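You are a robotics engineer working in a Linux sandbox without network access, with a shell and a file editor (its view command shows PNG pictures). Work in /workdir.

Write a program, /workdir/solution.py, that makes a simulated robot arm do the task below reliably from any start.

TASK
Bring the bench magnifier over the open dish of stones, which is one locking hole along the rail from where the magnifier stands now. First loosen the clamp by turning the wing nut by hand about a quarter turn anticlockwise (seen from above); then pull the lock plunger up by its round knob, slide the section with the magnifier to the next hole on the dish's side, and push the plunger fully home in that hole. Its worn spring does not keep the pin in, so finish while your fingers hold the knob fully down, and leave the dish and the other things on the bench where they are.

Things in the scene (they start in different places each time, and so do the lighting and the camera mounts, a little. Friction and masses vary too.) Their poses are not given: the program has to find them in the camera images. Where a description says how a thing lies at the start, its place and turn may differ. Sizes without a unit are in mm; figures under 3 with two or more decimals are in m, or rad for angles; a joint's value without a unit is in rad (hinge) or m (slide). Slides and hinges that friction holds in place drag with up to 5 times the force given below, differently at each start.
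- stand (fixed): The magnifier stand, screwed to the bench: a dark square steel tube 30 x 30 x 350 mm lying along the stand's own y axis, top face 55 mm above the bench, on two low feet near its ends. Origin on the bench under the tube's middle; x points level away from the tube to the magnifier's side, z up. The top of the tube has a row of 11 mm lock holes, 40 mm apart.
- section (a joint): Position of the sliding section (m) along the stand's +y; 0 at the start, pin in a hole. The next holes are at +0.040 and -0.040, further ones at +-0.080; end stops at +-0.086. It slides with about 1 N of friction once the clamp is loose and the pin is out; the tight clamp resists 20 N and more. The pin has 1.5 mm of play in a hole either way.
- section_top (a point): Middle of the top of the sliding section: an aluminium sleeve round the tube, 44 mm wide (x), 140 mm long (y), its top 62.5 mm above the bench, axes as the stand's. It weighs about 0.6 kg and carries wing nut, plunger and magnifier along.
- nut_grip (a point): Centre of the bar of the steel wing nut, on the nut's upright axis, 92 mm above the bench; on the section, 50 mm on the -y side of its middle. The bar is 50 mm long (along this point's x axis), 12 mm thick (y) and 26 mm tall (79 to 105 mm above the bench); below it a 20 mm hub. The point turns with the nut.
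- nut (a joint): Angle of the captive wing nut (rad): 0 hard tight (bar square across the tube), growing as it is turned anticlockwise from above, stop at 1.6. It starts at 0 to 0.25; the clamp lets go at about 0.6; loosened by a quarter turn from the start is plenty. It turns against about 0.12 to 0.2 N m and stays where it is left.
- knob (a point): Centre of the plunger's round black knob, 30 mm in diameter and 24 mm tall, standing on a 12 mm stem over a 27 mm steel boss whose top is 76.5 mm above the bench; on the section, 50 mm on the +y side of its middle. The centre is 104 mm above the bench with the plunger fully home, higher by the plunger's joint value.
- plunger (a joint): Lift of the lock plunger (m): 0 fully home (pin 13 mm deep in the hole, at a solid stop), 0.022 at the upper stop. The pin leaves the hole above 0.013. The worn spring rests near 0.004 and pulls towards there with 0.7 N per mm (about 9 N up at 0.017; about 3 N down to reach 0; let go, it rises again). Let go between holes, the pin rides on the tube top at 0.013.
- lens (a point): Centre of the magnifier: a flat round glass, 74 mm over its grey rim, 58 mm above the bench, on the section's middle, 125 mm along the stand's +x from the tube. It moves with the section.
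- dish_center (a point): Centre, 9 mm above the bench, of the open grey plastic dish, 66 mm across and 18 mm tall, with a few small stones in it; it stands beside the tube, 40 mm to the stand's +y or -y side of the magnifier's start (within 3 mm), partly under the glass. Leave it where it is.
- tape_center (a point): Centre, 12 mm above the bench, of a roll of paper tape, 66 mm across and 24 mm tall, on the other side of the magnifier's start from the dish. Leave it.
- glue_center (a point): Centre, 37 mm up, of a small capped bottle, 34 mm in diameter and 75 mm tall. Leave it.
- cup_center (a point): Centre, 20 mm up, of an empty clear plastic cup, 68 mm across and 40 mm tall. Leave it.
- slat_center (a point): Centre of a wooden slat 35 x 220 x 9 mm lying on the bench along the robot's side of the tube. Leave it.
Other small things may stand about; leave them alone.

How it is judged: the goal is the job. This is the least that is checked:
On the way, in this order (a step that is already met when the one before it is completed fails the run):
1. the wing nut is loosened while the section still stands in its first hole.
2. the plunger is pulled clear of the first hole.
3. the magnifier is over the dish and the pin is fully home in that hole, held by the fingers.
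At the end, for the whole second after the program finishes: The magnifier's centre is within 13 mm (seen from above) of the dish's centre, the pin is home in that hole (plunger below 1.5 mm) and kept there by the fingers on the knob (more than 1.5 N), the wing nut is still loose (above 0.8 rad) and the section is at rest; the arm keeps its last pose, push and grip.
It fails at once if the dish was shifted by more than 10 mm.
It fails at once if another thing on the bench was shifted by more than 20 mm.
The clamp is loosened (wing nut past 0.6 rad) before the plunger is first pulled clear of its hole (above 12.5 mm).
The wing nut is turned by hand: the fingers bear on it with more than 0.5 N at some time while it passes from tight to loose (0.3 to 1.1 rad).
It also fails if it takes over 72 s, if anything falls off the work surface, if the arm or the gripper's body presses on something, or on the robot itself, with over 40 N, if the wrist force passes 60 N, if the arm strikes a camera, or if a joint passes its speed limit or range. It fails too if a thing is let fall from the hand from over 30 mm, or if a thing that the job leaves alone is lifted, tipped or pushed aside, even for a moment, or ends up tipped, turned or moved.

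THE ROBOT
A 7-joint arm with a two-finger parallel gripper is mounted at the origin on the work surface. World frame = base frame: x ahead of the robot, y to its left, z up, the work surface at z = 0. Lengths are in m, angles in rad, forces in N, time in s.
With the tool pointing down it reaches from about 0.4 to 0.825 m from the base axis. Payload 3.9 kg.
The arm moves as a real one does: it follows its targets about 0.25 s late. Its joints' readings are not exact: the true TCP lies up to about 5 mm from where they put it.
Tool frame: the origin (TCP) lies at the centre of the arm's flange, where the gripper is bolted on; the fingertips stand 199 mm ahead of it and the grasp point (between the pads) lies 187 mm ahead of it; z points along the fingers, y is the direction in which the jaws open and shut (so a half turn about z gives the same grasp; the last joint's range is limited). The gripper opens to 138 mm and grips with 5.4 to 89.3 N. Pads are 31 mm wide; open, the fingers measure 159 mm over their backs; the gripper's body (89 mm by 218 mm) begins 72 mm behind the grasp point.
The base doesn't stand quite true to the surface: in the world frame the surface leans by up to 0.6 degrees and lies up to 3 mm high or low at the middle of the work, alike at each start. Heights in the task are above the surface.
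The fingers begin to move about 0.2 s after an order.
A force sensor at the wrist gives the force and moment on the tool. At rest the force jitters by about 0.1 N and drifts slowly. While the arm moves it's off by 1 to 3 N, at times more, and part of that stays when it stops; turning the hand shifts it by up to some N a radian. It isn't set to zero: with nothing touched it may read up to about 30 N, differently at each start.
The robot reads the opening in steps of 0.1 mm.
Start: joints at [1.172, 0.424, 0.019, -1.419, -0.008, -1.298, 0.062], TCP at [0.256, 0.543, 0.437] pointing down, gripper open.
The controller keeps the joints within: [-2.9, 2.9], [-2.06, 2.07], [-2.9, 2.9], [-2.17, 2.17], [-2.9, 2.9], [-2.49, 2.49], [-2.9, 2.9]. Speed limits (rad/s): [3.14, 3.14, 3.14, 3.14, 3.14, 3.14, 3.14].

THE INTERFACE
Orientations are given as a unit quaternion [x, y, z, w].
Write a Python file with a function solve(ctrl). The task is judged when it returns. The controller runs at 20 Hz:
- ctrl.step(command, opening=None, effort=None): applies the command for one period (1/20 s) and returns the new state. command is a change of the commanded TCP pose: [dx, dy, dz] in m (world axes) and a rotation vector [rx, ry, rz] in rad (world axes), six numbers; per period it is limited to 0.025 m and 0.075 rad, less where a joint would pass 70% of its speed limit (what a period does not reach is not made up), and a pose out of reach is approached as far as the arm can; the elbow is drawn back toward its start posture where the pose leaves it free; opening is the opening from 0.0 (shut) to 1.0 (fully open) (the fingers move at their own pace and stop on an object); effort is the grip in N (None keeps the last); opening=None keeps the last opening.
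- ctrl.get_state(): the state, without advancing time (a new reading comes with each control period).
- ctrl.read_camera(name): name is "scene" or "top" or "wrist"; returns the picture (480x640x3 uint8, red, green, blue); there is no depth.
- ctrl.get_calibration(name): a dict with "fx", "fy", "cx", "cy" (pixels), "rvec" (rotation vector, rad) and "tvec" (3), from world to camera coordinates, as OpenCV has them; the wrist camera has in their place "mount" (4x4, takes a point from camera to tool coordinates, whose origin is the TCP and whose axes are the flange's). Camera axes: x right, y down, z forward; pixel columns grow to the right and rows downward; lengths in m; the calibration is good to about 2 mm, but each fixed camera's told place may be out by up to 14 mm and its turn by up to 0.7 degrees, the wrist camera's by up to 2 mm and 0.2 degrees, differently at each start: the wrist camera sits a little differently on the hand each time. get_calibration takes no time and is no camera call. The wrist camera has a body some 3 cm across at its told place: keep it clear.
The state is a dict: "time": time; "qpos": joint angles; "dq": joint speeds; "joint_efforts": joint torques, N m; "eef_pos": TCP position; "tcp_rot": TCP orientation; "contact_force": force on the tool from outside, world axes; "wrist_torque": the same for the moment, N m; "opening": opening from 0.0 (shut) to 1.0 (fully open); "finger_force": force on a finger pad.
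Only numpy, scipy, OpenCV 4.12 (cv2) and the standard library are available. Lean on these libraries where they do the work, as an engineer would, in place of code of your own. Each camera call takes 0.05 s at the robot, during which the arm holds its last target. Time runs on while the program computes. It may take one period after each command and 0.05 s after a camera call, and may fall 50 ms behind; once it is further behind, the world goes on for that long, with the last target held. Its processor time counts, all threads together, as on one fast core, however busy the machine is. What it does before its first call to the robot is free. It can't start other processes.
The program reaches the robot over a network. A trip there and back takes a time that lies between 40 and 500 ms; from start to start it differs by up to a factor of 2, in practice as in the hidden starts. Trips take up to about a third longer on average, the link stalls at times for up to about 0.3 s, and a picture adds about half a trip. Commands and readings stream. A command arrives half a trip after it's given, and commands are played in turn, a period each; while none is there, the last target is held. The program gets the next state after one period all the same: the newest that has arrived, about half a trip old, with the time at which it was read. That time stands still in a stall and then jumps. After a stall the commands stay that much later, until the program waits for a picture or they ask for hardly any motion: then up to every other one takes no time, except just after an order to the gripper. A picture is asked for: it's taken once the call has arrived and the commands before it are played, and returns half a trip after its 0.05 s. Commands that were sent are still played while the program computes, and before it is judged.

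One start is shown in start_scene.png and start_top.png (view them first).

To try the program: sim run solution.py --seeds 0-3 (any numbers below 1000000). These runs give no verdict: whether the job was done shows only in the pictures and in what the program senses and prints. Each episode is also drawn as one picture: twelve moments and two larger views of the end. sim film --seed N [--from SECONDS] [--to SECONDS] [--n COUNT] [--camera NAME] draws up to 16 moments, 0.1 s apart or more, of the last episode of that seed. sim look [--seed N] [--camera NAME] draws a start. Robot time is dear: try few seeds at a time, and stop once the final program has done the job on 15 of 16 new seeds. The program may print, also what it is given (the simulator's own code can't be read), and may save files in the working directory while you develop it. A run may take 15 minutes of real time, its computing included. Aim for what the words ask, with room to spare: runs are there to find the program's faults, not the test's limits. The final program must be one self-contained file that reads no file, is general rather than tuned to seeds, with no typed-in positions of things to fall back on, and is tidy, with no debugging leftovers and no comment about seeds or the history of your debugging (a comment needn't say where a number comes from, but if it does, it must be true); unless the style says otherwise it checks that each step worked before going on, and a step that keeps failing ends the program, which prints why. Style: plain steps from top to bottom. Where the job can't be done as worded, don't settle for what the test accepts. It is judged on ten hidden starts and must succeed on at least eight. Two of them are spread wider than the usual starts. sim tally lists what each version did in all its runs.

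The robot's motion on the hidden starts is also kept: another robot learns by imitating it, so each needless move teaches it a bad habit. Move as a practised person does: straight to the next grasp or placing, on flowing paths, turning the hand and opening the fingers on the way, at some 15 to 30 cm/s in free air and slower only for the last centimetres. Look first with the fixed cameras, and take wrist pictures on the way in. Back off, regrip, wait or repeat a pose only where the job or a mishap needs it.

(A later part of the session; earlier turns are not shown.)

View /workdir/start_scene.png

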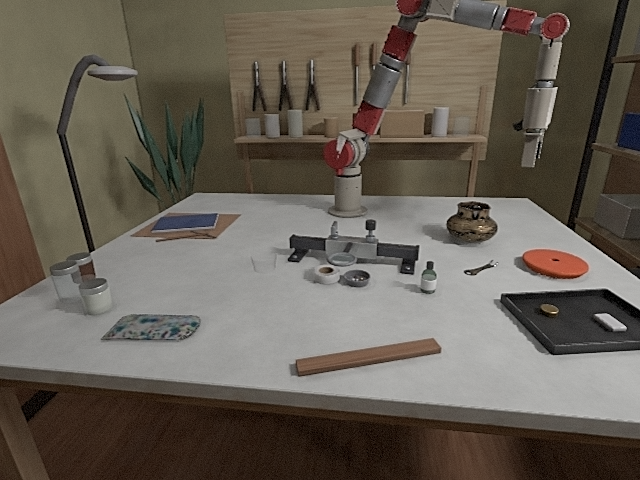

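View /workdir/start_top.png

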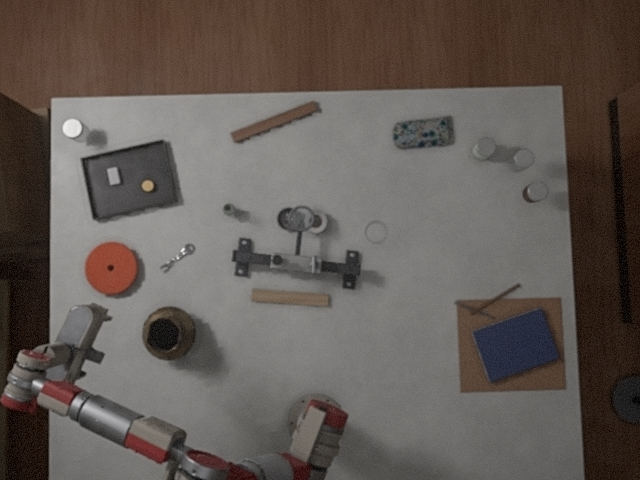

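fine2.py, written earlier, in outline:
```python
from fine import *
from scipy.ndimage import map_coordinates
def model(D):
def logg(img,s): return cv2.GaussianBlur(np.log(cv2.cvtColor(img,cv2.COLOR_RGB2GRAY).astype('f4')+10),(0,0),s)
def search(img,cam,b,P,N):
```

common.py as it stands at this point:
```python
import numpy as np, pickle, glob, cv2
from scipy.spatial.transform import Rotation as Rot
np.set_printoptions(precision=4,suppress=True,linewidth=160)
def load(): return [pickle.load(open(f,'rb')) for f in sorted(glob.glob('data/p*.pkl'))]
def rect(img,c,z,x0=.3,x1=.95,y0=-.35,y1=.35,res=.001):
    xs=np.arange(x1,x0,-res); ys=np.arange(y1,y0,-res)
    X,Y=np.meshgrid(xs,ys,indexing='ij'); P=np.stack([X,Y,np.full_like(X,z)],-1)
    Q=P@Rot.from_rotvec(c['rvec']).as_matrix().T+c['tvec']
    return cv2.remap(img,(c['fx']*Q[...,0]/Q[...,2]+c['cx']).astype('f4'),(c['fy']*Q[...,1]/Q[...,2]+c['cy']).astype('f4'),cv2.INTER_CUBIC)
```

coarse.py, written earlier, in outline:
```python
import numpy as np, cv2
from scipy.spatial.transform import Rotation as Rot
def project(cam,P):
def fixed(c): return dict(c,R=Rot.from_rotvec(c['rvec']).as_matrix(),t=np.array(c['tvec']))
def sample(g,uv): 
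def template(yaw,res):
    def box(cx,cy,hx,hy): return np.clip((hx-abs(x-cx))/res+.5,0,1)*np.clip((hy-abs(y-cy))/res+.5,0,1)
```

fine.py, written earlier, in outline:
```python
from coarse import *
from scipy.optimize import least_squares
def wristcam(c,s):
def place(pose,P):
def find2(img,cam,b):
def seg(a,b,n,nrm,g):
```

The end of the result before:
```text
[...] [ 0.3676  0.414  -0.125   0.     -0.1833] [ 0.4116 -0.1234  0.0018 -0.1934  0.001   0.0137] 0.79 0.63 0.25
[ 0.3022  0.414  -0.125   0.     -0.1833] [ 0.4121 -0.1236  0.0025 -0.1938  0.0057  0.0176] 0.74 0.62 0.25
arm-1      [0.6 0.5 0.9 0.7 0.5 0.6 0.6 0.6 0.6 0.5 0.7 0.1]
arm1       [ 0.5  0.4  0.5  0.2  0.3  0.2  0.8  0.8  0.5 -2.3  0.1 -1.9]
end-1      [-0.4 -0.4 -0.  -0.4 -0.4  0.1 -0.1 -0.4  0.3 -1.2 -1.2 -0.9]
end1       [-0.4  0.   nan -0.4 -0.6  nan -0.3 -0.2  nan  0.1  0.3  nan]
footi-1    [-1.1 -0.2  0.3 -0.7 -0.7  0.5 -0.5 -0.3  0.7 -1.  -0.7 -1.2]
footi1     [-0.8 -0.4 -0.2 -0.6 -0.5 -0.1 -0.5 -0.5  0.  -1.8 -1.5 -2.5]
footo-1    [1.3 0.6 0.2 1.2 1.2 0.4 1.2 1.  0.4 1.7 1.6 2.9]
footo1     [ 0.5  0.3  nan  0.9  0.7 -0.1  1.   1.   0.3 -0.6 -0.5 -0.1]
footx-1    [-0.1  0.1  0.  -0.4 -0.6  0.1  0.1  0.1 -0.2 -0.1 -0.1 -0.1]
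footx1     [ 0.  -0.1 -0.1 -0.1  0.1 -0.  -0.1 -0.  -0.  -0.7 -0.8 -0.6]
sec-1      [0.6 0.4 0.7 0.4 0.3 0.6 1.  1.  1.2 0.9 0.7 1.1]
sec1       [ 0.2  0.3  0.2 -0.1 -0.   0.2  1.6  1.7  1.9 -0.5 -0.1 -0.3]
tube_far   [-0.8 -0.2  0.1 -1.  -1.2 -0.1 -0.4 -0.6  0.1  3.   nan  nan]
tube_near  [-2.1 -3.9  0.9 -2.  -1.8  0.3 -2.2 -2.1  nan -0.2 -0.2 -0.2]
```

```bash
cd /workdir; cat > ov.py <<'E'
from fine2 import *
from common import *
H=[pickle.load(open(f,'rb')) for f in sorted(glob.glob('data/h*.pkl'))]
D=dict(arm=6.8,end=180,fx=55,fo=172.5,fi=138.5); P,N,G=model(D); ims=[]
for h,i in ((H[1],0),(H[2],0),(H[3],0)):
    _,im,s=h['pics'][i];cam=wristcam(h['cal']['wrist'],s); b=search(im,cam,h['b'],P,N)
    pose,r=refine(im,cam,np.r_[b[1:]],P,N); print(pose)
    a=np.linspace(0,6.28,24); c=np.c_[np.cos(a),np.sin(a),0*a]
    X=np.vstack([P,c*.037+[.125,0,.058],c*.015+[0,.05,.12]]+[c[::2]*.0055+[0,y,.055] for y in(.09,.13,-.11,-.15)]+[[[0,-.05,.105]]])
    big=cv2.resize(im,None,fx=3,fy=3,interpolation=cv2.INTER_CUBIC)
    for u in project(cam,place(pose,X)): cv2.circle(big,tuple(np.round(u*3+1).astype(int)),2,(255,0,0),-1)
    ims.append(big[200:1000])
cv2.imwrite('pics/a.png',np.vstack(ims)[...,::-1])
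E
python3 ov.py
```

View /workdir/pics/a.png

```text
[ 0.5789 -0.0067  0.0022 -0.3917]
[0.521  0.0102 0.0015 0.2985]
[ 0.4155 -0.1235  0.0008 -0.1942]
```

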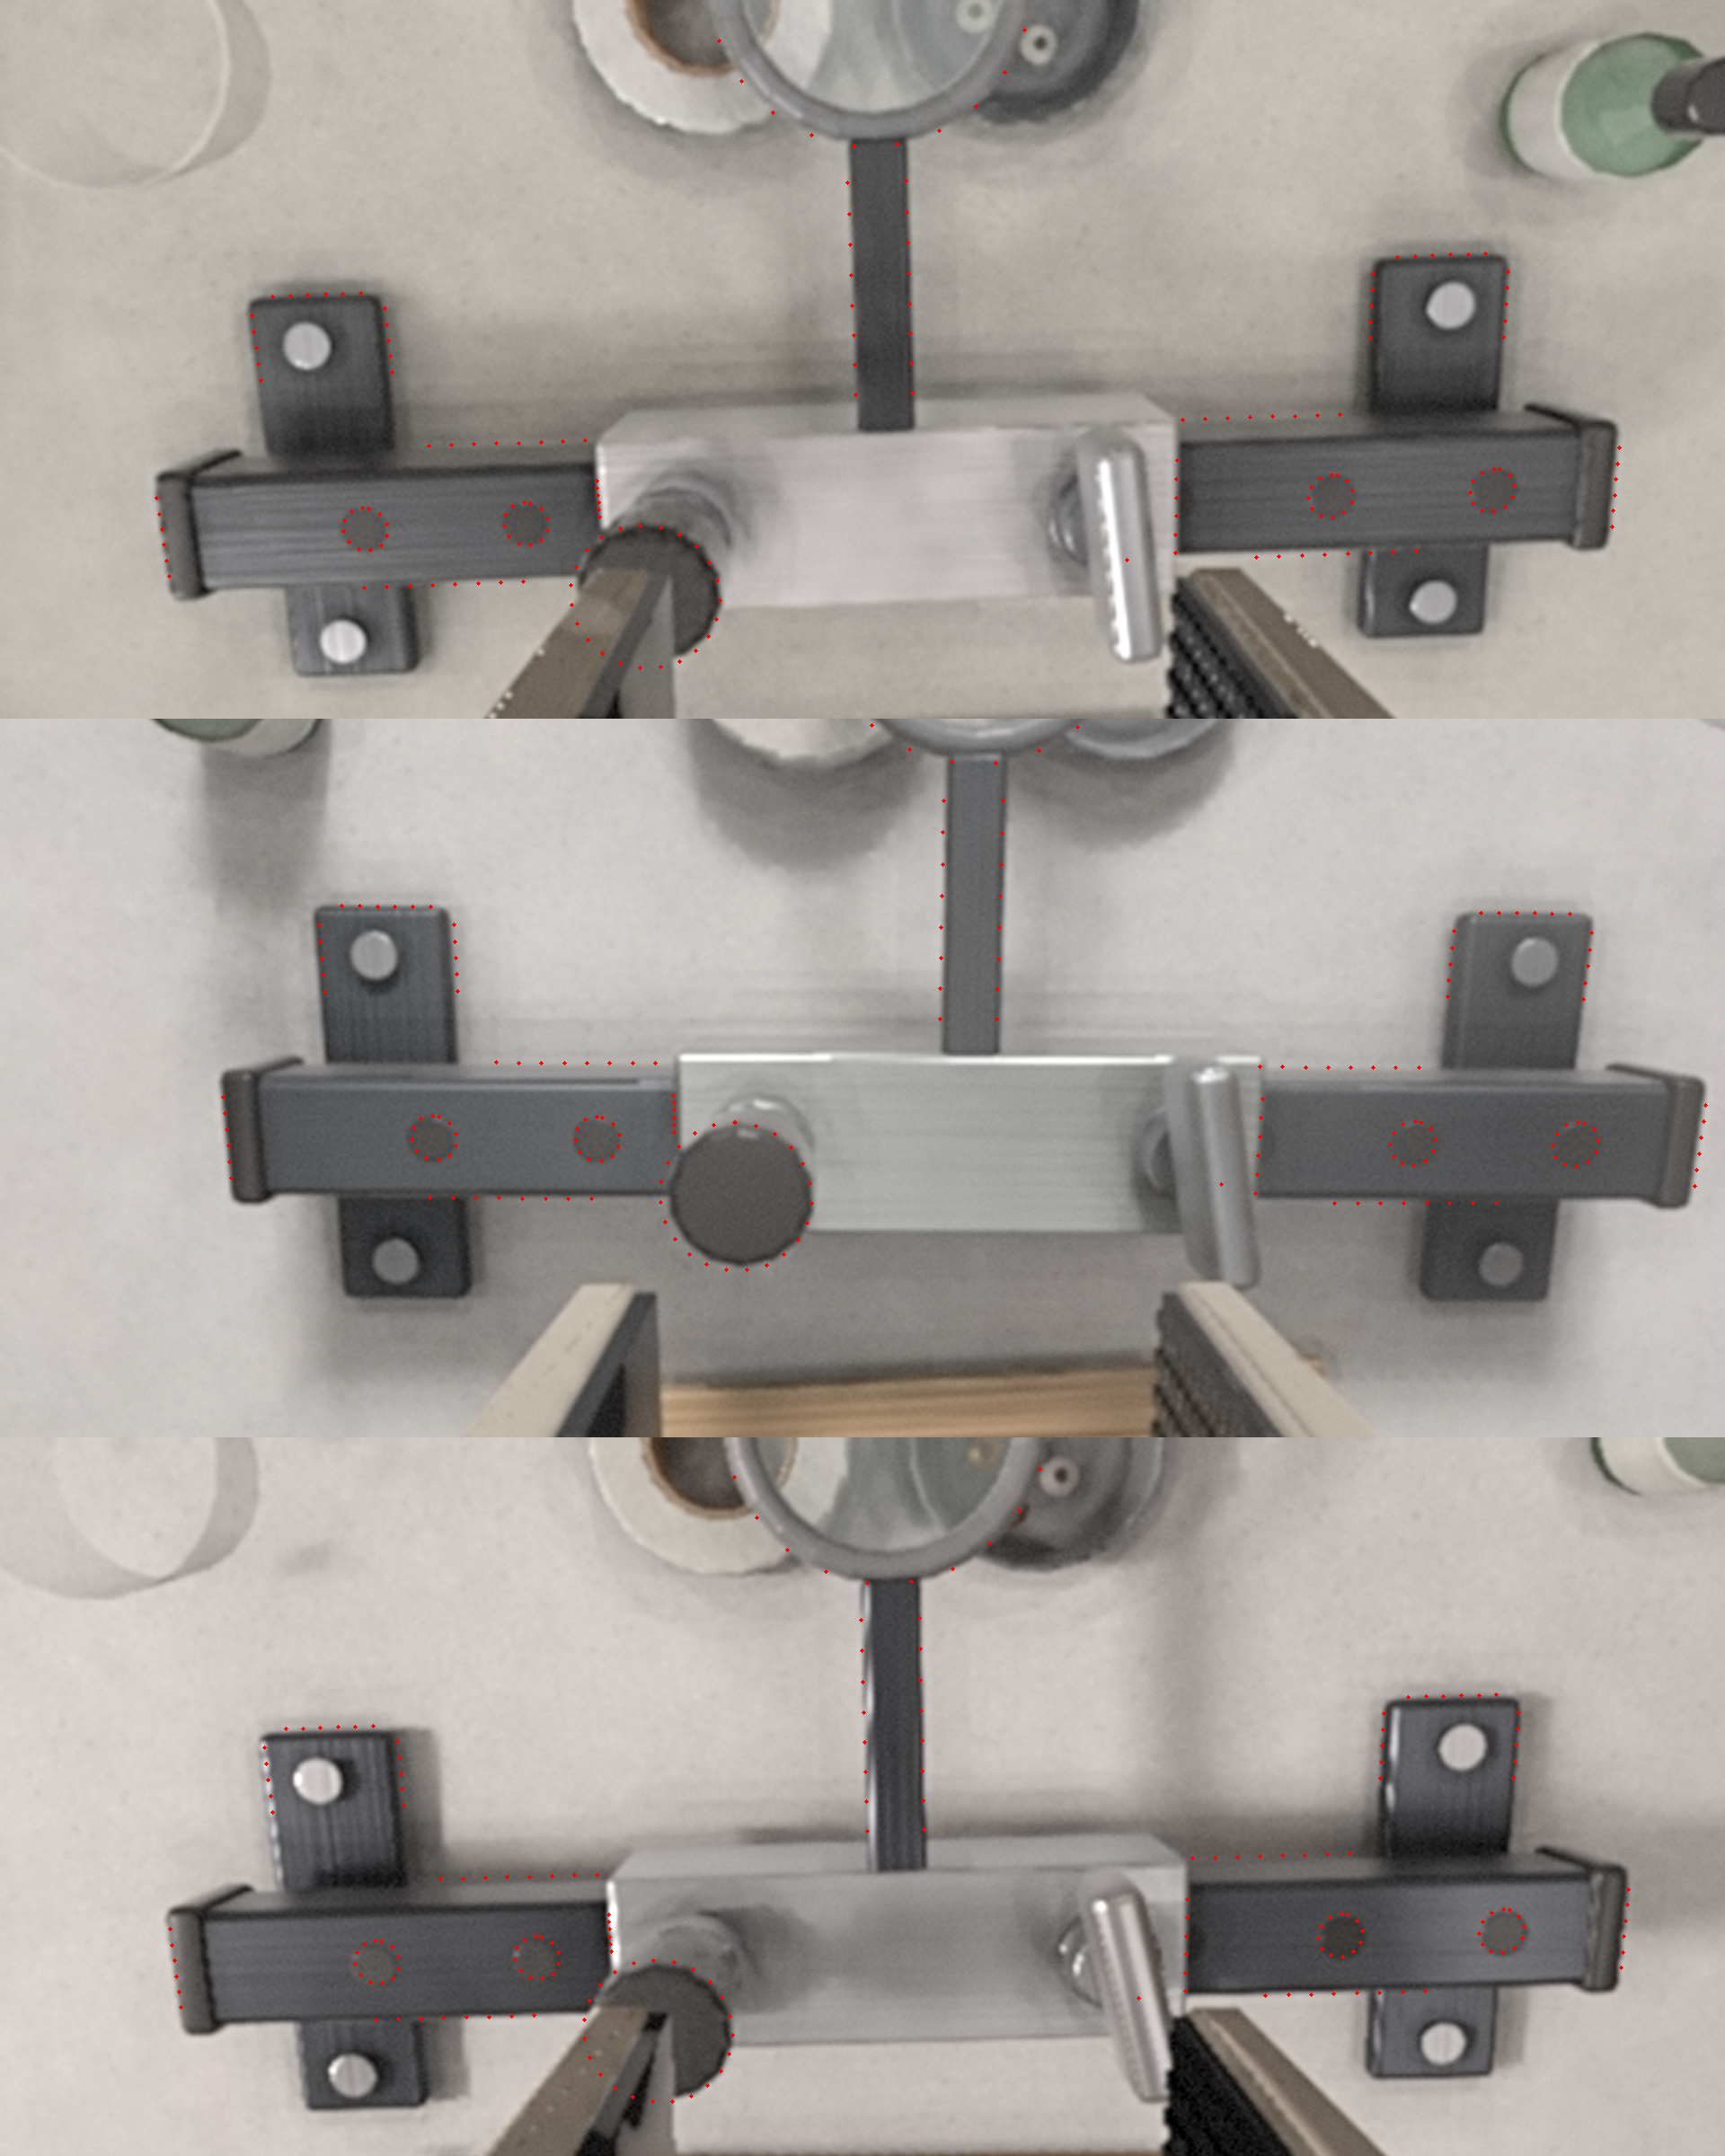

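```bash
cd /workdir; cat > logwrap.py <<'E'


_solve = solve
def solve(ctrl):
    import pickle, time
    log = dict(steps=[], pics=[], cal={n: ctrl.get_calibration(n) for n in ('top', 'wrist')})
    class P:
        def step(self, c, opening=None, effort=None):
            s = ctrl.step(c, opening=opening, effort=effort); log['steps'].append((np.array(c), opening, effort, s)); return s
        def read_camera(self, n):
            im = ctrl.read_camera(n); log['pics'].append((n, im, ctrl.get_state(), len(log['steps']))); return im
        def get_state(self): return ctrl.get_state()
        def get_calibration(self, n): return ctrl.get_calibration(n)
    try: _solve(P())
    finally:
        p = P()
        for _ in range(12): p.step(np.zeros(6))
        p.read_camera('wrist')
        name = 'r%d' % (int(time.time() * 1000) % 10**8); print('log', name)
        pickle.dump(log, open('/workdir/data/%s.pkl' % name, 'wb'))
E
(sed '/^if __name__/,$d' coarse.py; sed -e '/^if __name__/,$d' -e '/^from coarse/d' fine.py; sed -e '/^if __name__/,$d' -e '/^from fine/d' fine2.py; cat <<'E'
def down(yaw): return Rot.from_euler('z',yaw)*Rot.from_euler('x',np.pi)
def solve(ctrl):
    P,N,G=model(dict(arm=6.8,end=180,fx=55,fo=172.5,fi=138.5))
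    b,_=find(ctrl.read_camera('top'),fixed(ctrl.get_calibration('top')))
    st={'p':np.array([.256,.543,.437-.187]),'y':np.radians(64.75)}
    def go(p,y,T,op=None,ef=None):
        p0,y0=st['p'],st['y']; n=int(T*20); u=np.linspace(0,1,n+1); u=u**3*(10-15*u+6*u*u)
        for k in range(n):
            du=u[k+1]-u[k]; s=ctrl.step(np.r_[(p-p0)*du,0,0,(y-y0)*du],opening=op,effort=ef)
            if 'f' in st and np.linalg.norm(s['contact_force']-st['f'])>45: raise RuntimeError('force')
        st['p'],st['y']=p,y
    def hold(T,op=None,ef=None): go(st['p'],st['y'],T,op,ef)
    go(np.array([b[1],b[2],.21]),b[3],3.2); hold(.3)
    im=ctrl.read_camera('wrist'); cam=wristcam(ctrl.get_calibration('wrist'),ctrl.get_state())
    st['f']=ctrl.get_state()['contact_force']
    b=search(im,cam,b,P,N); pose,r=refine(im,cam,np.r_[b[1:]],P,N); print(pose)
    at=lambda *p: place(pose,np.array(p))
    go(at(0,-.05,.135),pose[3]+.12,1.,.35); go(at(0,-.05,.094),pose[3]+.12,.8); hold(1.); ctrl.read_camera('wrist')
    hold(1.5,0,40)
    go(st['p'],pose[3]+1.5,2.); hold(1.)
    hold(.6,.42)
    go(at(0,.05,.107),st['y'],1.); hold(1.); ctrl.read_camera('wrist')
    hold(1.5,0,40)
    go(at(0,.05,.121),st['y'],.8); hold(1.5);ctrl.read_camera('wrist')
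    go(at(0,.01,.121),st['y'],1.); hold(1.5);ctrl.read_camera('wrist')
    go(at(0,.01,.103),st['y'],1.); hold(1.5)
    go(at(0,.01,.100),st['y'],.5); hold(2.)
E
cat logwrap.py) > exp.py; sim run exp.py --seeds 0,2
cat > plot.py <<'E'
from common import *
import sys
def series(name):
    L=pickle.load(open('data/%s.pkl'%name,'rb')); S=L['steps']
    C=np.cumsum([s[0] for s in S],0); cp=C[:,:3]+[.256,.543,.25]; cy=C[:,5]+np.radians(64.75)
    R=Rot.from_quat([s[3]['tcp_rot'] for s in S]).as_matrix(); p=np.array([s[3]['eef_pos'] for s in S])+.187*R[:,:,2]
    g=lambda k:np.array([s[3][k] for s in S])
    return L,dict(t=g('time'),cp=cp,cy=cy,p=p,y=np.unwrap(np.arctan2(R[:,1,0],R[:,0,0])),f=g('contact_force'),m=g('wrist_torque'),o=g('opening')*138,ff=g('finger_force'),q=g('qpos'),z=R[:,:,2])
if __name__=='__main__':
    L,d=series(sys.argv[1]); k0=L['pics'][1][3]; f0=d['f'][k0]; m0=d['m'][k0]
    a=int(sys.argv[3]) if len(sys.argv)>3 else k0
    for k in range(a,len(d['t']),int(sys.argv[2])):
        print(k,'%.2f'%d['t'][k],(d['cp'][k]*1e3).round(1),'e',((d['p'][k]-d['cp'][k])*1e3).round(1),'y %.2f %.3f'%(d['cy'][k],d['y'][k]-d['cy'][k]),'F',(d['f'][k]-f0).round(1),'Mz %.2f'%(d['m'][k]-m0)[2],'o %.1f %.0f'%(d['o'][k],d['ff'][k]))
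E
```

```text
seed 0: ran (28.76 s, 0.18 s of it while the program computed)
  peaks (forces smoothed over 0.04 s; joint_speed as a share of its limit): {'wrist_N': 42.46, 'joint_speed': 0.35}
  printed:
    [ 0.57716949 -0.00552682  0.0018186  -0.38784081]
    log r16913745
seed 2: stopped at 24.20 s: the program stopped with an error, or used up its computing time (24.2 s, 0.16 s of it while the program computed)
  peaks (forces smoothed over 0.04 s; joint_speed as a share of its limit): {'wrist_N': 52.73, 'joint_speed': 0.41}
  printed:
    Traceback (most recent call last):
      File "/workdir/exp.py", line 136, in solve
        try: _solve(P())
             ~~~~~~^^^^^
      File "/workdir/exp.py", line 121, in solve
        go(at(0,.01,.103),st['y'],1.); hold(1.5)
                                       ~~~~^^^^^
      File "/workdir/exp.py", line 107, in hold
        def hold(T,op=None,ef=None): go(st['p'],st['y'],T,op,ef)
                                     ~~^^^^^^^^^^^^^^^^^^^^^^^^^
      File "/workdir/exp.py", line 105, in go
        if 'f' in st and np.linalg.norm(s['contact_force']-st['f'])>45: raise RuntimeError('force')
                                                                        ^^^^^^^^^^^^^^^^^^^^^^^^^^^
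    RuntimeError: force
    [ 0.41275895 -0.12396658  0.00063824 -0.19383871]
    log r16908306
seed 0 drawn, picture: /workdir/pics/film_14_0.png
seed 2 drawn, picture: /workdir/pics/film_14_2.png
2 run
```

```bash
cd /workdir; python3 plot.py r16913745 3 58
```

```bash
cd /workdir; python3 plot.py r16908306 3 58; python3 - <<'E'
from common import *
H=[pickle.load(open('data/%s.pkl'%f,'rb')) for f in ('r16913745','r16908306')]
r=[]
for h in H: r+=[p[1] for p in h['pics'][1:7]]
cv2.imwrite('pics/a.png',np.vstack([np.hstack(r[i:i+3]) for i in range(0,12,3)])[...,::-1])
E
```

View /workdir/pics/a.png

```text
58 3.22 [584.6  -7.7 210.2] e [-24.2  24.7   4.2] y -0.41 0.078 F [-0.1 -0.6  1.1] Mz -0.02 o 138.0 0
61 3.37 [585.9  -9.8 210. ] e [-15.    9.6   3.3] y -0.42 0.037 F [-0.1 -1.7  0.4] Mz -0.02 o 138.0 0
64 3.52 [586. -10. 210.] e [-6.8  4.8  1.6] y -0.42 0.015 F [ 0.5  0.4 -0.1] Mz -0.01 o 138.0 0
67 3.67 [586. -10. 210.] e [-2.6  2.   0.6] y -0.42 0.005 F [-0.  -0.2  0.1] Mz 0.01 o 138.0 0
70 4.16 [586.  -10.  209.9] e [ 0.6  0.3 -2.2] y -0.42 0.001 F [0. 0. 0.] Mz 0.00 o 138.0 0
73 4.33 [584.4 -12.4 205.8] e [2.9 2.4 4. ] y -0.41 -0.008 F [0.  0.1 0.2] Mz -0.01 o 138.0 0
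76 4.48 [579.5 -19.8 192.8] e [ 8.5 10.  18.3] y -0.38 -0.034 F [-0.1  0.3  0.4] Mz -0.01 o 136.1 0
79 4.63 [572.1 -30.9 173.4] e [14.3 22.  34.9] y -0.34 -0.065 F [0.4 0.2 0.7] Mz -0.01 o 101.9 0
82 4.78 [564.8 -42.  154. ] e [18.1 30.  45.4] y -0.30 -0.085 F [-0.1 -0.1  1. ] Mz -0.01 o 63.4 0
85 4.92 [559.9 -49.4 141.1] e [16.7 25.2 43. ] y -0.28 -0.086 F [0.6 0.6 1. ] Mz -0.01 o 49.0 0
88 5.08 [558.3 -51.8 136.9] e [11.7 16.7 30.8] y -0.27 -0.060 F [ 0.1 -0.6 -0.7] Mz -0.01 o 48.3 0
91 5.23 [558.3 -51.8 136.2] e [ 5.7  7.3 17.4] y -0.27 -0.028 F [ 0.5 -0.5 -0. ] Mz -0.02 o 48.3 0
94 5.39 [558.3 -51.8 129.4] e [ 1.4  0.8 15.1] y -0.27 -0.012 F [-0.2  0.8 -0.2] Mz -0.02 o 48.3 0
97 5.53 [558.3 -51.8 116.3] e [ 0.  -2.6 23.4] y -0.27 -0.009 F [ 0.3 -0.1  0.7] Mz -0.03 o 48.3 0
100 5.69 [558.3 -51.8 103.2] e [-0.1 -3.2 30.1] y -0.27 -0.006 F [ 0.3 -0.1  1.5] Mz -0.03 o 48.3 0
103 5.83 [558.3 -51.8  96.5] e [ 0.1 -0.5 26.9] y -0.27 -0.000 F [ 0.5 -0.   0.4] Mz -0.03 o 48.3 0
106 5.97 [558.3 -51.8  95.8] e [ 0.2  2.3 15.9] y -0.27 0.006 F [ 0.5 -0.1  1. ] Mz -0.02 o 48.3 0
109 6.13 [558.3 -51.8  95.8] e [0.3 3.8 6. ] y -0.27 0.007 F [-0.2  0.7 -0.1] Mz -0.03 o 48.3 0
112 6.28 [558.3 -51.8  95.8] e [0.1 0.7 2.2] y -0.27 0.003 F [-0.1  0.2  0.2] Mz -0.03 o 48.3 0
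115 6.44 [558.3 -51.8  95.8] e [ 0.1 -0.2  0.8] y -0.27 0.000 F [0.1 0.5 0.4] Mz -0.03 o 48.3 0
118 6.59 [558.3 -51.8  95.8] e [-0.  -0.5  0.1] y -0.27 -0.000 F [0.1 0.5 0.4] Mz -0.03 o 48.3 0
121 6.72 [558.3 -51.8  95.8] e [-0.1 -0.5 -0.4] y -0.27 -0.000 F [0.4 0.6 0.7] Mz -0.02 o 48.3 0
124 6.88 [558.3 -51.8  95.8] e [-0.3 -0.3 -1. ] y -0.27 0.000 F [0.1 0.8 0.6] Mz -0.01 o 48.3 0
127 7.31 [558.3 -51.8  95.8] e [-0.5 -0.3 -1.8] y -0.27 -0.000 F [0.1 0.6 0.3] Mz -0.02 o 48.3 0
130 7.46 [558.3 -51.8  95.8] e [-0.1 -0.4 -0.6] y -0.27 -0.000 F [0.2 0.5 0.3] Mz -0.03 o 48.3 0
133 7.61 [558.3 -51.8  95.8] e [ 0.2 -0.4  0.1] y -0.27 -0.000 F [0.4 0.5 0.2] Mz -0.02 o 37.2 0
136 7.75 [558.3 -51.8  95.8] e [ 0.3 -1.1  0.2] y -0.27 -0.000 F [0.2 2.  1.2] Mz -0.02 o 11.9 40
139 7.91 [558.3 -51.8  95.8] e [ 0.2 -1.1  0.2] y -0.27 0.000 F [0.5 0.2 0.6] Mz -0.01 o 11.9 40
142 8.05 [558.3 -51.8  95.8] e [ 0.2 -1.1  0.2] y -0.27 0.000 F [0.5 0.2 0.5] Mz -0.01 o 11.9 40
145 8.21 [558.3 -51.8  95.8] e [ 0.2 -1.1  0.2] y -0.27 0.001 F [0.5 0.1 0.7] Mz -0.03 o 11.9 40
148 8.37 [558.3 -51.8  95.8] e [ 0.2 -1.1  0.2] y -0.27 0.001 F [ 0.4 -0.1  0.5] Mz 0.02 o 11.9 40
151 8.50 [558.3 -51.8  95.8] e [ 0.2 -1.1  0.2] y -0.27 0.001 F [ 0.5 -0.1  0.5] Mz 0.06 o 11.9 40
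154 8.66 [558.3 -51.8  95.8] e [ 0.2 -1.1  0.2] y -0.27 0.001 F [ 0.4 -0.3  0.4] Mz 0.13 o 11.9 40
157 8.79 [558.3 -51.8  95.8] e [ 0.2 -1.1  0.2] y -0.27 -0.001 F [ 0.5 -0.3  0.5] Mz 0.17 o 11.9 40
160 8.95 [558.3 -51.8  95.8] e [ 0.2 -1.1  0.2] y -0.25 -0.022 F [ 0.3 -0.4  0.5] Mz 0.23 o 11.9 40
163 9.10 [558.3 -51.8  95.8] e [ 0.2 -1.1  0.2] y -0.19 -0.079 F [ 0.3 -0.4  0.5] Mz 0.19 o 11.9 40
166 9.23 [558.3 -51.8  95.8] e [ 0.2 -1.1  0.2] y -0.09 -0.180 F [ 0.3 -0.   0.6] Mz -0.03 o 11.9 40
169 9.39 [558.3 -51.8  95.8] e [ 0.2 -1.2  0.2] y 0.06 -0.288 F [-0.3  0.   0.8] Mz -0.16 o 11.9 40
172 9.56 [558.3 -51.8  95.8] e [ 0.2 -1.3  0.2] y 0.23 -0.379 F [ 1.2 -0.3 -0.5] Mz -0.18 o 11.9 40
175 9.71 [558.3 -51.8  95.8] e [ 0.1 -1.5  0.1] y 0.42 -0.458 F [ 1.6 -0.7 -1.9] Mz -0.20 o 11.9 40
178 9.86 [558.3 -51.8  95.8] e [ 0.1 -1.8  0. ] y 0.61 -0.508 F [ 1.4 -0.7 -1.7] Mz -0.22 o 11.9 40
181 9.99 [558.3 -51.8  95.8] e [ 0.1 -2.1 -0.1] y 0.79 -0.531 F [ 1.1  0.6 -2.9] Mz -0.24 o 11.9 40
184 10.17 [558.3 -51.8  95.8] e [ 0.2 -2.4 -0.1] y 0.93 -0.459 F [ 1.8  0.3 -3. ] Mz -0.28 o 11.9 40
187 10.28 [558.3 -51.8  95.8] e [ 0.3 -2.6 -0.1] y 1.03 -0.420 F [ 1.8 -1.1 -3. ] Mz -0.29 o 11.9 40
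190 10.46 [558.3 -51.8  95.8] e [ 0.5 -2.9 -0. ] y 1.09 -0.288 F [ 2.9  0.4 -4.2] Mz -0.30 o 11.9 40
193 10.61 [558.3 -51.8  95.8] e [ 0.7 -3.  -0. ] y 1.11 -0.180 F [ 3.2 -0.5 -3.6] Mz -0.29 o 11.9 40
196 10.76 [558.3 -51.8  95.8] e [ 0.8 -3.1 -0. ] y 1.11 -0.093 F [ 2.3 -0.2 -3.2] Mz -0.29 o 11.9 40
199 10.88 [558.3 -51.8  95.8] e [ 0.9 -3.1 -0. ] y 1.11 -0.049 F [ 3.   0.3 -3.7] Mz -0.30 o 11.9 40
202 11.06 [558.3 -51.8  95.8] e [ 0.9 -3.1 -0. ] y 1.11 -0.016 F [ 4.9 -0.4 -5.8] Mz -0.30 o 11.9 40
205 11.19 [558.3 -51.8  95.8] e [ 0.9 -3.1 -0. ] y 1.11 -0.010 F [ 6.1 -0.6 -7. ] Mz -0.29 o 11.9 40
208 11.35 [558.3 -51.8  95.8] e [ 0.8 -3.1 -0. ] y 1.11 -0.007 F [ 8.3 -1.  -8.3] Mz -0.29 o 11.9 40
211 11.51 [558.3 -51.8  95.8] e [ 0.8 -3.1  0. ] y 1.11 -0.006 F [ 10.8  -1.4 -10.1] Mz -0.31 o 11.9 40
214 11.65 [558.3 -51.8  95.8] e [ 0.8 -3.1  0.1] y 1.11 -0.005 F [ 12.2  -1.8 -13.8] Mz -0.28 o 11.9 40
217 11.81 [558.3 -51.8  95.8] e [ 0.8 -3.1  0.1] y 1.11 -0.005 F [ 13.6  -2.5 -18.5] Mz -0.29 o 11.9 40
220 11.96 [558.3 -51.8  95.8] e [ 0.8 -3.1  0.2] y 1.11 -0.005 F [ 15.1  -3.  -22.8] Mz -0.29 o 11.9 40
223 12.10 [558.3 -51.8  95.8] e [ 0.3 -3.2  0.5] y 1.11 -0.002 F [ 10.6  -1.4 -11.5] Mz -0.13 o 13.0 6
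226 12.23 [558.3 -51.8  95.8] e [-6.8  1.8  0.3] y 1.11 0.003 F [-3.   2.7 -1.3] Mz -0.17 o 41.5 0
229 12.39 [558.6 -51.   95.9] e [-1.1  4.9  1.7] y 1.11 0.010 F [-1.9  4.4  0.1] Mz -0.15 o 57.3 0
232 12.57 [562.2 -42.2  97.2] e [-4.1 -8.6 -0.5] y 1.11 0.003 F [-1.3  2.9  0.4] Mz -0.17 o 58.0 0
235 12.71 [570.3 -22.4  99.9] e [-11.7 -29.4  -3.7] y 1.11 -0.000 F [-1.4  2.1  0.5] Mz -0.15 o 58.0 0
238 12.86 [580.7   3.1 103.5] e [-20.6 -53.2  -6.8] y 1.11 -0.004 F [-1.6  2.   0.3] Mz -0.16 o 58.0 0
241 13.01 [589.9  25.7 106.7] e [-26.6 -68.   -7.9] y 1.11 -0.012 F [-1.2 -0.1  0.6] Mz -0.16 o 58.0 0
244 13.13 [595.1  38.3 108.5] e [-23.9 -60.3  -7.5] y 1.11 -0.007 F [-1.3  0.8  1.1] Mz -0.16 o 58.0 0
247 13.31 [596.1  40.8 108.8] e [-11.8 -26.1  -4.3] y 1.11 0.009 F [-1.   1.8  0.1] Mz -0.16 o 58.0 0
250 13.45 [596.1  40.8 108.8] e [ -5.  -10.3  -2. ] y 1.11 0.006 F [-1.7  3.1  1.6] Mz -0.15 o 58.0 0
253 13.60 [596.1  40.8 108.8] e [-1.6 -1.4 -0.7] y 1.11 0.005 F [-1.1  2.1  0.2] Mz -0.15 o 58.0 0
256 13.75 [596.1  40.8 108.8] e [-0.4  0.2 -0.1] y 1.11 0.004 F [-1.1  2.4  0.5] Mz -0.16 o 58.0 0
259 13.92 [596.1  40.8 108.8] e [ 0.1 -1.1  0.2] y 1.11 0.001 F [-1.6  2.2  0.6] Mz -0.15 o 58.0 0
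262 14.04 [596.1  40.8 108.8] e [ 0.1 -0.9  0.2] y 1.11 -0.001 F [-1.6  2.7  0.6] Mz -0.16 o 58.0 0
265 14.19 [596.1  40.8 108.8] e [ 0.  -0.6  0.2] y 1.11 -0.001 F [-1.6  2.5  0.6] Mz -0.16 o 58.0 0
268 14.66 [596.1  40.8 108.8] e [ 0.  -0.3  0.2] y 1.11 -0.000 F [-1.7  2.3  0.5] Mz -0.17 o 58.0 0
271 14.81 [596.1  40.8 108.8] e [ 0.  -0.3  0.2] y 1.11 -0.000 F [-1.5  2.4  0.6] Mz -0.17 o 58.0 0
274 14.97 [596.1  40.8 108.8] e [ 0.  -0.3  0.2] y 1.11 -0.000 F [-1.6  2.3  0.6] Mz -0.16 o 56.1 0
277 15.12 [596.1  40.8 108.8] e [ 1.9 -1.4  1. ] y 1.11 0.002 F [0.4 1.3 1.8] Mz -0.18 o 29.5 40
280 15.25 [596.1  40.8 108.8] e [ 1.9 -1.4  0.9] y 1.11 0.003 F [ 2.1  2.2 -0.4] Mz -0.16 o 29.5 40
283 15.42 [596.1  40.8 108.8] e [ 1.9 -1.4  1. ] y 1.11 0.002 F [ 2.8  1.8 -0.4] Mz -0.17 o 29.5 40
286 15.57 [596.1  40.8 108.8] e [ 1.8 -1.4  0.7] y 1.11 0.001 F [3.9 1.8 0.2] Mz -0.10 o 29.5 40
289 15.72 [596.1  40.8 108.8] e [ 1.8 -1.4  0.6] y 1.11 0.000 F [5.  1.9 0.3] Mz -0.10 o 29.6 40
292 15.85 [596.1  40.8 108.8] e [ 1.8 -1.4  0.6] y 1.11 0.000 F [ 4.   1.9 -0. ] Mz -0.09 o 29.5 40
295 16.01 [596.1  40.8 108.8] e [ 1.9 -1.4  0.6] y 1.11 0.000 F [ 4.   1.9 -0. ] Mz -0.09 o 29.5 40
298 16.17 [596.1  40.8 108.8] e [ 1.9 -1.4  0.5] y 1.11 0.000 F [4.  1.9 0. ] Mz -0.10 o 29.5 40
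301 16.30 [596.1  40.8 110.3] e [ 1.9 -1.4 -0.9] y 1.11 0.000 F [ 3.9  1.8 -0. ] Mz -0.10 o 29.5 40
304 16.40 [596.1  40.8 114.2] e [ 1.9 -1.4 -4.8] y 1.11 0.000 F [ 3.8  1.8 -0. ] Mz -0.09 o 29.5 40
307 16.60 [596.1  40.8 119. ] e [ 1.9 -1.4 -9.2] y 1.11 0.000 F [ 4.3  1.9 -0.7] Mz -0.08 o 29.5 40
310 16.74 [596.1  40.8 122.1] e [  1.9  -1.4 -11.6] y 1.11 0.000 F [ 4.5  2.2 -1.4] Mz -0.09 o 29.5 40
313 16.91 [596.1  40.8 122.8] e [  1.8  -1.4 -10.7] y 1.11 0.000 F [ 5.7  1.8 -2.4] Mz -0.11 o 29.5 40
316 17.03 [596.1  40.8 122.8] e [ 1.8 -1.4 -9.5] y 1.11 0.000 F [ 5.7  1.8 -2.7] Mz -0.10 o 29.5 40
319 17.22 [596.1  40.8 122.8] e [ 1.8 -1.4 -7.5] y 1.11 0.000 F [ 6.1  2.  -4.6] Mz -0.10 o 29.5 40
322 17.34 [596.1  40.8 122.8] e [ 1.8 -1.4 -7. ] y 1.11 0.000 F [ 6.3  1.9 -5. ] Mz -0.09 o 29.5 40
325 17.52 [596.1  40.8 122.8] e [ 1.8 -1.4 -6.7] y 1.11 0.000 F [ 6.2  1.8 -5.3] Mz -0.09 o 29.5 40
328 17.68 [596.1  40.8 122.8] e [ 1.8 -1.4 -6.6] y 1.11 0.000 F [ 6.1  1.7 -5.5] Mz -0.09 o 29.5 40
331 17.82 [596.1  40.8 122.8] e [ 1.8 -1.4 -6.5] y 1.11 0.000 F [ 6.1  1.8 -5.5] Mz -0.09 o 29.5 40
334 17.97 [596.1  40.8 122.8] e [ 1.8 -1.4 -6.4] y 1.11 0.000 F [ 6.1  1.8 -5.5] Mz -0.09 o 29.5 40
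337 18.12 [596.1  40.8 122.8] e [ 1.8 -1.4 -6.4] y 1.11 0.000 F [ 6.3  1.9 -5.6] Mz -0.09 o 29.5 40
340 18.27 [596.1  40.8 122.8] e [ 1.8 -1.4 -6.3] y 1.11 0.000 F [ 6.2  1.9 -5.7] Mz -0.08 o 29.5 40
343 18.38 [596.1  40.8 122.8] e [ 1.8 -1.4 -6.2] y 1.11 0.000 F [ 6.3  1.9 -5.6] Mz -0.08 o 29.5 40
346 18.86 [595.7  39.8 122.8] e [ 2.2 -0.4 -6. ] y 1.11 0.000 F [ 6.3  1.9 -5.7] Mz -0.08 o 29.5 40
349 19.02 [593.6  34.7 122.8] e [ 4.3  4.6 -6. ] y 1.11 0.000 F [ 6.4  1.7 -5.8] Mz -0.09 o 29.5 40
352 19.16 [589.9  25.7 122.8] e [ 8.  13.6 -6. ] y 1.11 0.001 F [ 6.4  2.3 -5.7] Mz -0.10 o 29.5 40
355 19.32 [585.8  15.5 122.8] e [12.2 23.8 -5.1] y 1.11 0.003 F [ 6.5  2.4 -6.7] Mz -0.15 o 29.5 40
358 19.46 [582.5   7.6 122.8] e [14.4 29.3 -3.8] y 1.11 0.003 F [ 7.5  4.9 -7.2] Mz -0.18 o 29.6 40
361 19.62 [581.1   4.  122.8] e [11.5 22.1 -3.8] y 1.11 0.002 F [ 6.8  3.9 -7. ] Mz -0.15 o 29.5 40
364 19.74 [581.    3.7 122.8] e [ 8.7 15.3 -3.8] y 1.11 0.002 F [ 5.8  3.5 -6.9] Mz -0.15 o 29.5 40
367 19.91 [581.    3.7 122.8] e [ 6.   8.6 -3.8] y 1.11 0.002 F [ 6.  3. -7.] Mz -0.16 o 29.5 40
370 20.07 [581.    3.7 122.8] e [ 5.   6.4 -3.8] y 1.11 0.002 F [ 6.4  3.6 -7.2] Mz -0.16 o 29.5 40
373 20.19 [581.    3.7 122.8] e [ 4.8  5.9 -3.8] y 1.11 0.003 F [ 6.4  3.7 -6.8] Mz -0.17 o 29.5 40
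376 20.36 [581.    3.7 122.8] e [ 4.8  5.7 -3.8] y 1.11 0.003 F [ 6.2  3.7 -7. ] Mz -0.19 o 29.5 40
379 20.51 [581.    3.7 122.8] e [ 4.7  5.5 -3.8] y 1.11 0.002 F [ 6.4  3.6 -7.1] Mz -0.16 o 29.5 40
382 20.66 [581.    3.7 122.8] e [ 4.7  5.4 -3.8] y 1.11 0.002 F [ 6.4  3.6 -7.2] Mz -0.16 o 29.5 40
385 20.82 [581.    3.7 122.8] e [ 4.6  5.3 -3.8] y 1.11 0.002 F [ 6.2  3.7 -7. ] Mz -0.16 o 29.5 40
388 20.97 [581.    3.7 122.8] e [ 4.6  5.2 -3.8] y 1.11 0.002 F [ 6.2  3.7 -7.2] Mz -0.15 o 29.5 40
391 21.08 [581.    3.7 122.8] e [ 4.5  5.1 -3.8] y 1.11 0.002 F [ 6.1  3.7 -7.1] Mz -0.14 o 29.5 40
394 21.54 [581.    3.7 122.8] e [ 4.4  4.8 -3.8] y 1.11 0.002 F [ 5.7  4.  -7. ] Mz -0.14 o 29.5 40
397 21.68 [581.    3.7 121.8] e [ 4.4  4.8 -2.8] y 1.11 0.002 F [ 5.8  4.1 -7.2] Mz -0.15 o 29.5 40
400 21.83 [581.    3.7 118.6] e [4.4 4.7 0.4] y 1.11 0.002 F [ 5.8  4.2 -7. ] Mz -0.16 o 29.5 40
403 21.99 [581.    3.7 113.8] e [4.4 4.7 5.1] y 1.11 0.002 F [ 4.9  4.2 -5.8] Mz -0.16 o 29.5 40
406 22.13 [581.    3.7 109.1] e [4.4 4.7 9. ] y 1.11 0.002 F [ 4.8  4.2 -5.7] Mz -0.17 o 29.5 40
409 22.15 [581.    3.7 105.9] e [ 4.4  4.7 12.1] y 1.11 0.002 F [ 4.8  4.3 -5.8] Mz -0.16 o 29.5 40
412 22.42 [581.    3.7 104.8] e [ 4.4  4.6 11.3] y 1.11 0.002 F [0.5 6.  8. ] Mz -0.15 o 29.5 40
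415 22.57 [581.    3.7 104.8] e [ 4.4  4.6 11. ] y 1.11 0.003 F [-1.1  7.2 17.6] Mz -0.16 o 29.5 40
418 22.71 [581.    3.7 104.8] e [ 4.3  4.5 10.8] y 1.11 0.003 F [-1.   7.7 24.6] Mz -0.16 o 29.5 40
421 22.89 [581.    3.7 104.8] e [ 4.3  4.5 10.6] y 1.11 0.003 F [-2.6  8.4 30.8] Mz -0.17 o 29.5 40
424 23.03 [581.    3.7 104.8] e [ 4.3  4.5 10.5] y 1.11 0.003 F [-3.2  8.1 32.1] Mz -0.14 o 29.5 40
427 23.19 [581.    3.7 104.8] e [ 4.3  4.5 10.5] y 1.11 0.003 F [-3.3  8.  32.5] Mz -0.15 o 29.5 40
430 23.35 [581.    3.7 104.8] e [ 4.3  4.5 10.5] y 1.11 0.003 F [-3.2  8.1 32.5] Mz -0.16 o 29.5 40
433 23.48 [581.    3.7 104.8] e [ 4.3  4.5 10.5] y 1.11 0.003 F [-3.2  8.1 32.5] Mz -0.15 o 29.5 40
436 23.64 [581.    3.7 104.8] e [ 4.3  4.5 10.5] y 1.11 0.003 F [-3.3  8.  32.6] Mz -0.15 o 29.5 40
439 23.79 [581.    3.7 104.8] e [ 4.3  4.5 10.5] y 1.11 0.003 F [-3.3  8.  32.7] Mz -0.15 o 29.5 40
442 23.94 [581.    3.7 104.8] e [ 4.3  4.5 10.5] y 1.11 0.003 F [-3.1  8.1 32.8] Mz -0.15 o 29.5 40
445 24.06 [581.    3.7 104.6] e [ 4.3  4.5 10.7] y 1.11 0.003 F [-3.2  8.  32.6] Mz -0.14 o 29.5 40
448 24.06 [581.    3.7 103.3] e [ 4.3  4.5 12. ] y 1.11 0.003 F [-3.2  8.  32.6] Mz -0.14 o 29.5 40
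451 24.38 [581.    3.7 102. ] e [ 4.3  4.5 13.3] y 1.11 0.003 F [-3.2  7.9 32.7] Mz -0.15 o 29.5 40
454 24.50 [581.    3.7 101.8] e [ 4.3  4.5 13.5] y 1.11 0.003 F [-3.3  7.9 33. ] Mz -0.16 o 29.5 40
457 24.68 [581.    3.7 101.8] e [ 4.3  4.5 13.4] y 1.11 0.003 F [-4.7  8.4 36.6] Mz -0.16 o 29.5 40
460 24.82 [581.    3.7 101.8] e [ 4.4  4.5 13.4] y 1.11 0.003 F [-6.3  8.7 40.5] Mz -0.16 o 29.5 40
463 24.96 [581.    3.7 101.8] e [ 4.4  4.5 13.3] y 1.11 0.003 F [-7.3  8.8 42.5] Mz -0.15 o 29.5 40
466 25.13 [581.    3.7 101.8] e [ 4.4  4.5 13.3] y 1.11 0.003 F [-7.5  8.8 43.1] Mz -0.15 o 29.5 40
469 25.26 [581.    3.7 101.8] e [ 4.4  4.5 13.3] y 1.11 0.003 F [-7.6  8.8 43.2] Mz -0.15 o 29.5 40
472 25.45 [581.    3.7 101.8] e [ 4.4  4.5 13.3] y 1.11 0.003 F [-7.7  8.8 43.3] Mz -0.17 o 29.5 40
475 25.59 [581.    3.7 101.8] e [ 4.4  4.5 13.3] y 1.11 0.003 F [-7.6  8.8 43.4] Mz -0.15 o 29.5 40
478 25.74 [581.    3.7 101.8] e [ 4.4  4.5 13.3] y 1.11 0.003 F [-7.6  8.8 43.3] Mz -0.15 o 29.5 40
481 25.78 [581.    3.7 101.8] e [ 4.4  4.5 13.3] y 1.11 0.003 F [-7.6  8.9 43.3] Mz -0.16 o 29.5 40
484 26.02 [581.    3.7 101.8] e [ 4.4  4.5 13.3] y 1.11 0.003 F [-7.7  8.8 43.3] Mz -0.16 o 29.5 40
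487 26.17 [581.    3.7 101.8] e [ 4.4  4.5 13.2] y 1.11 0.003 F [-7.8  8.8 43.4] Mz -0.14 o 29.5 40
490 26.35 [581.    3.7 101.8] e [ 4.4  4.5 13.3] y 1.11 0.003 F [-7.7  8.7 43.3] Mz -0.14 o 29.5 40
493 26.48 [581.    3.7 101.8] e [ 4.4  4.5 13.3] y 1.11 0.003 F [-7.8  8.7 43.3] Mz -0.16 o 29.5 40
496 26.64 [581.    3.7 101.8] e [ 4.4  4.5 13.3] y 1.11 0.003 F [-7.7  8.7 43.3] Mz -0.15 o 29.5 40
499 26.78 [581.    3.7 101.8] e [ 4.4  4.5 13.3] y 1.11 0.003 F [-7.7  8.6 43.3] Mz -0.16 o 29.5 40
502 26.91 [581.    3.7 101.8] e [ 4.4  4.5 13.3] y 1.11 0.003 F [-7.8  8.7 43.2] Mz -0.14 o 29.5 40
505 26.92 [581.    3.7 101.8] e [ 4.4  4.5 13.3] y 1.11 0.003 F [-7.7  8.7 43.3] Mz -0.15 o 29.5 40
```

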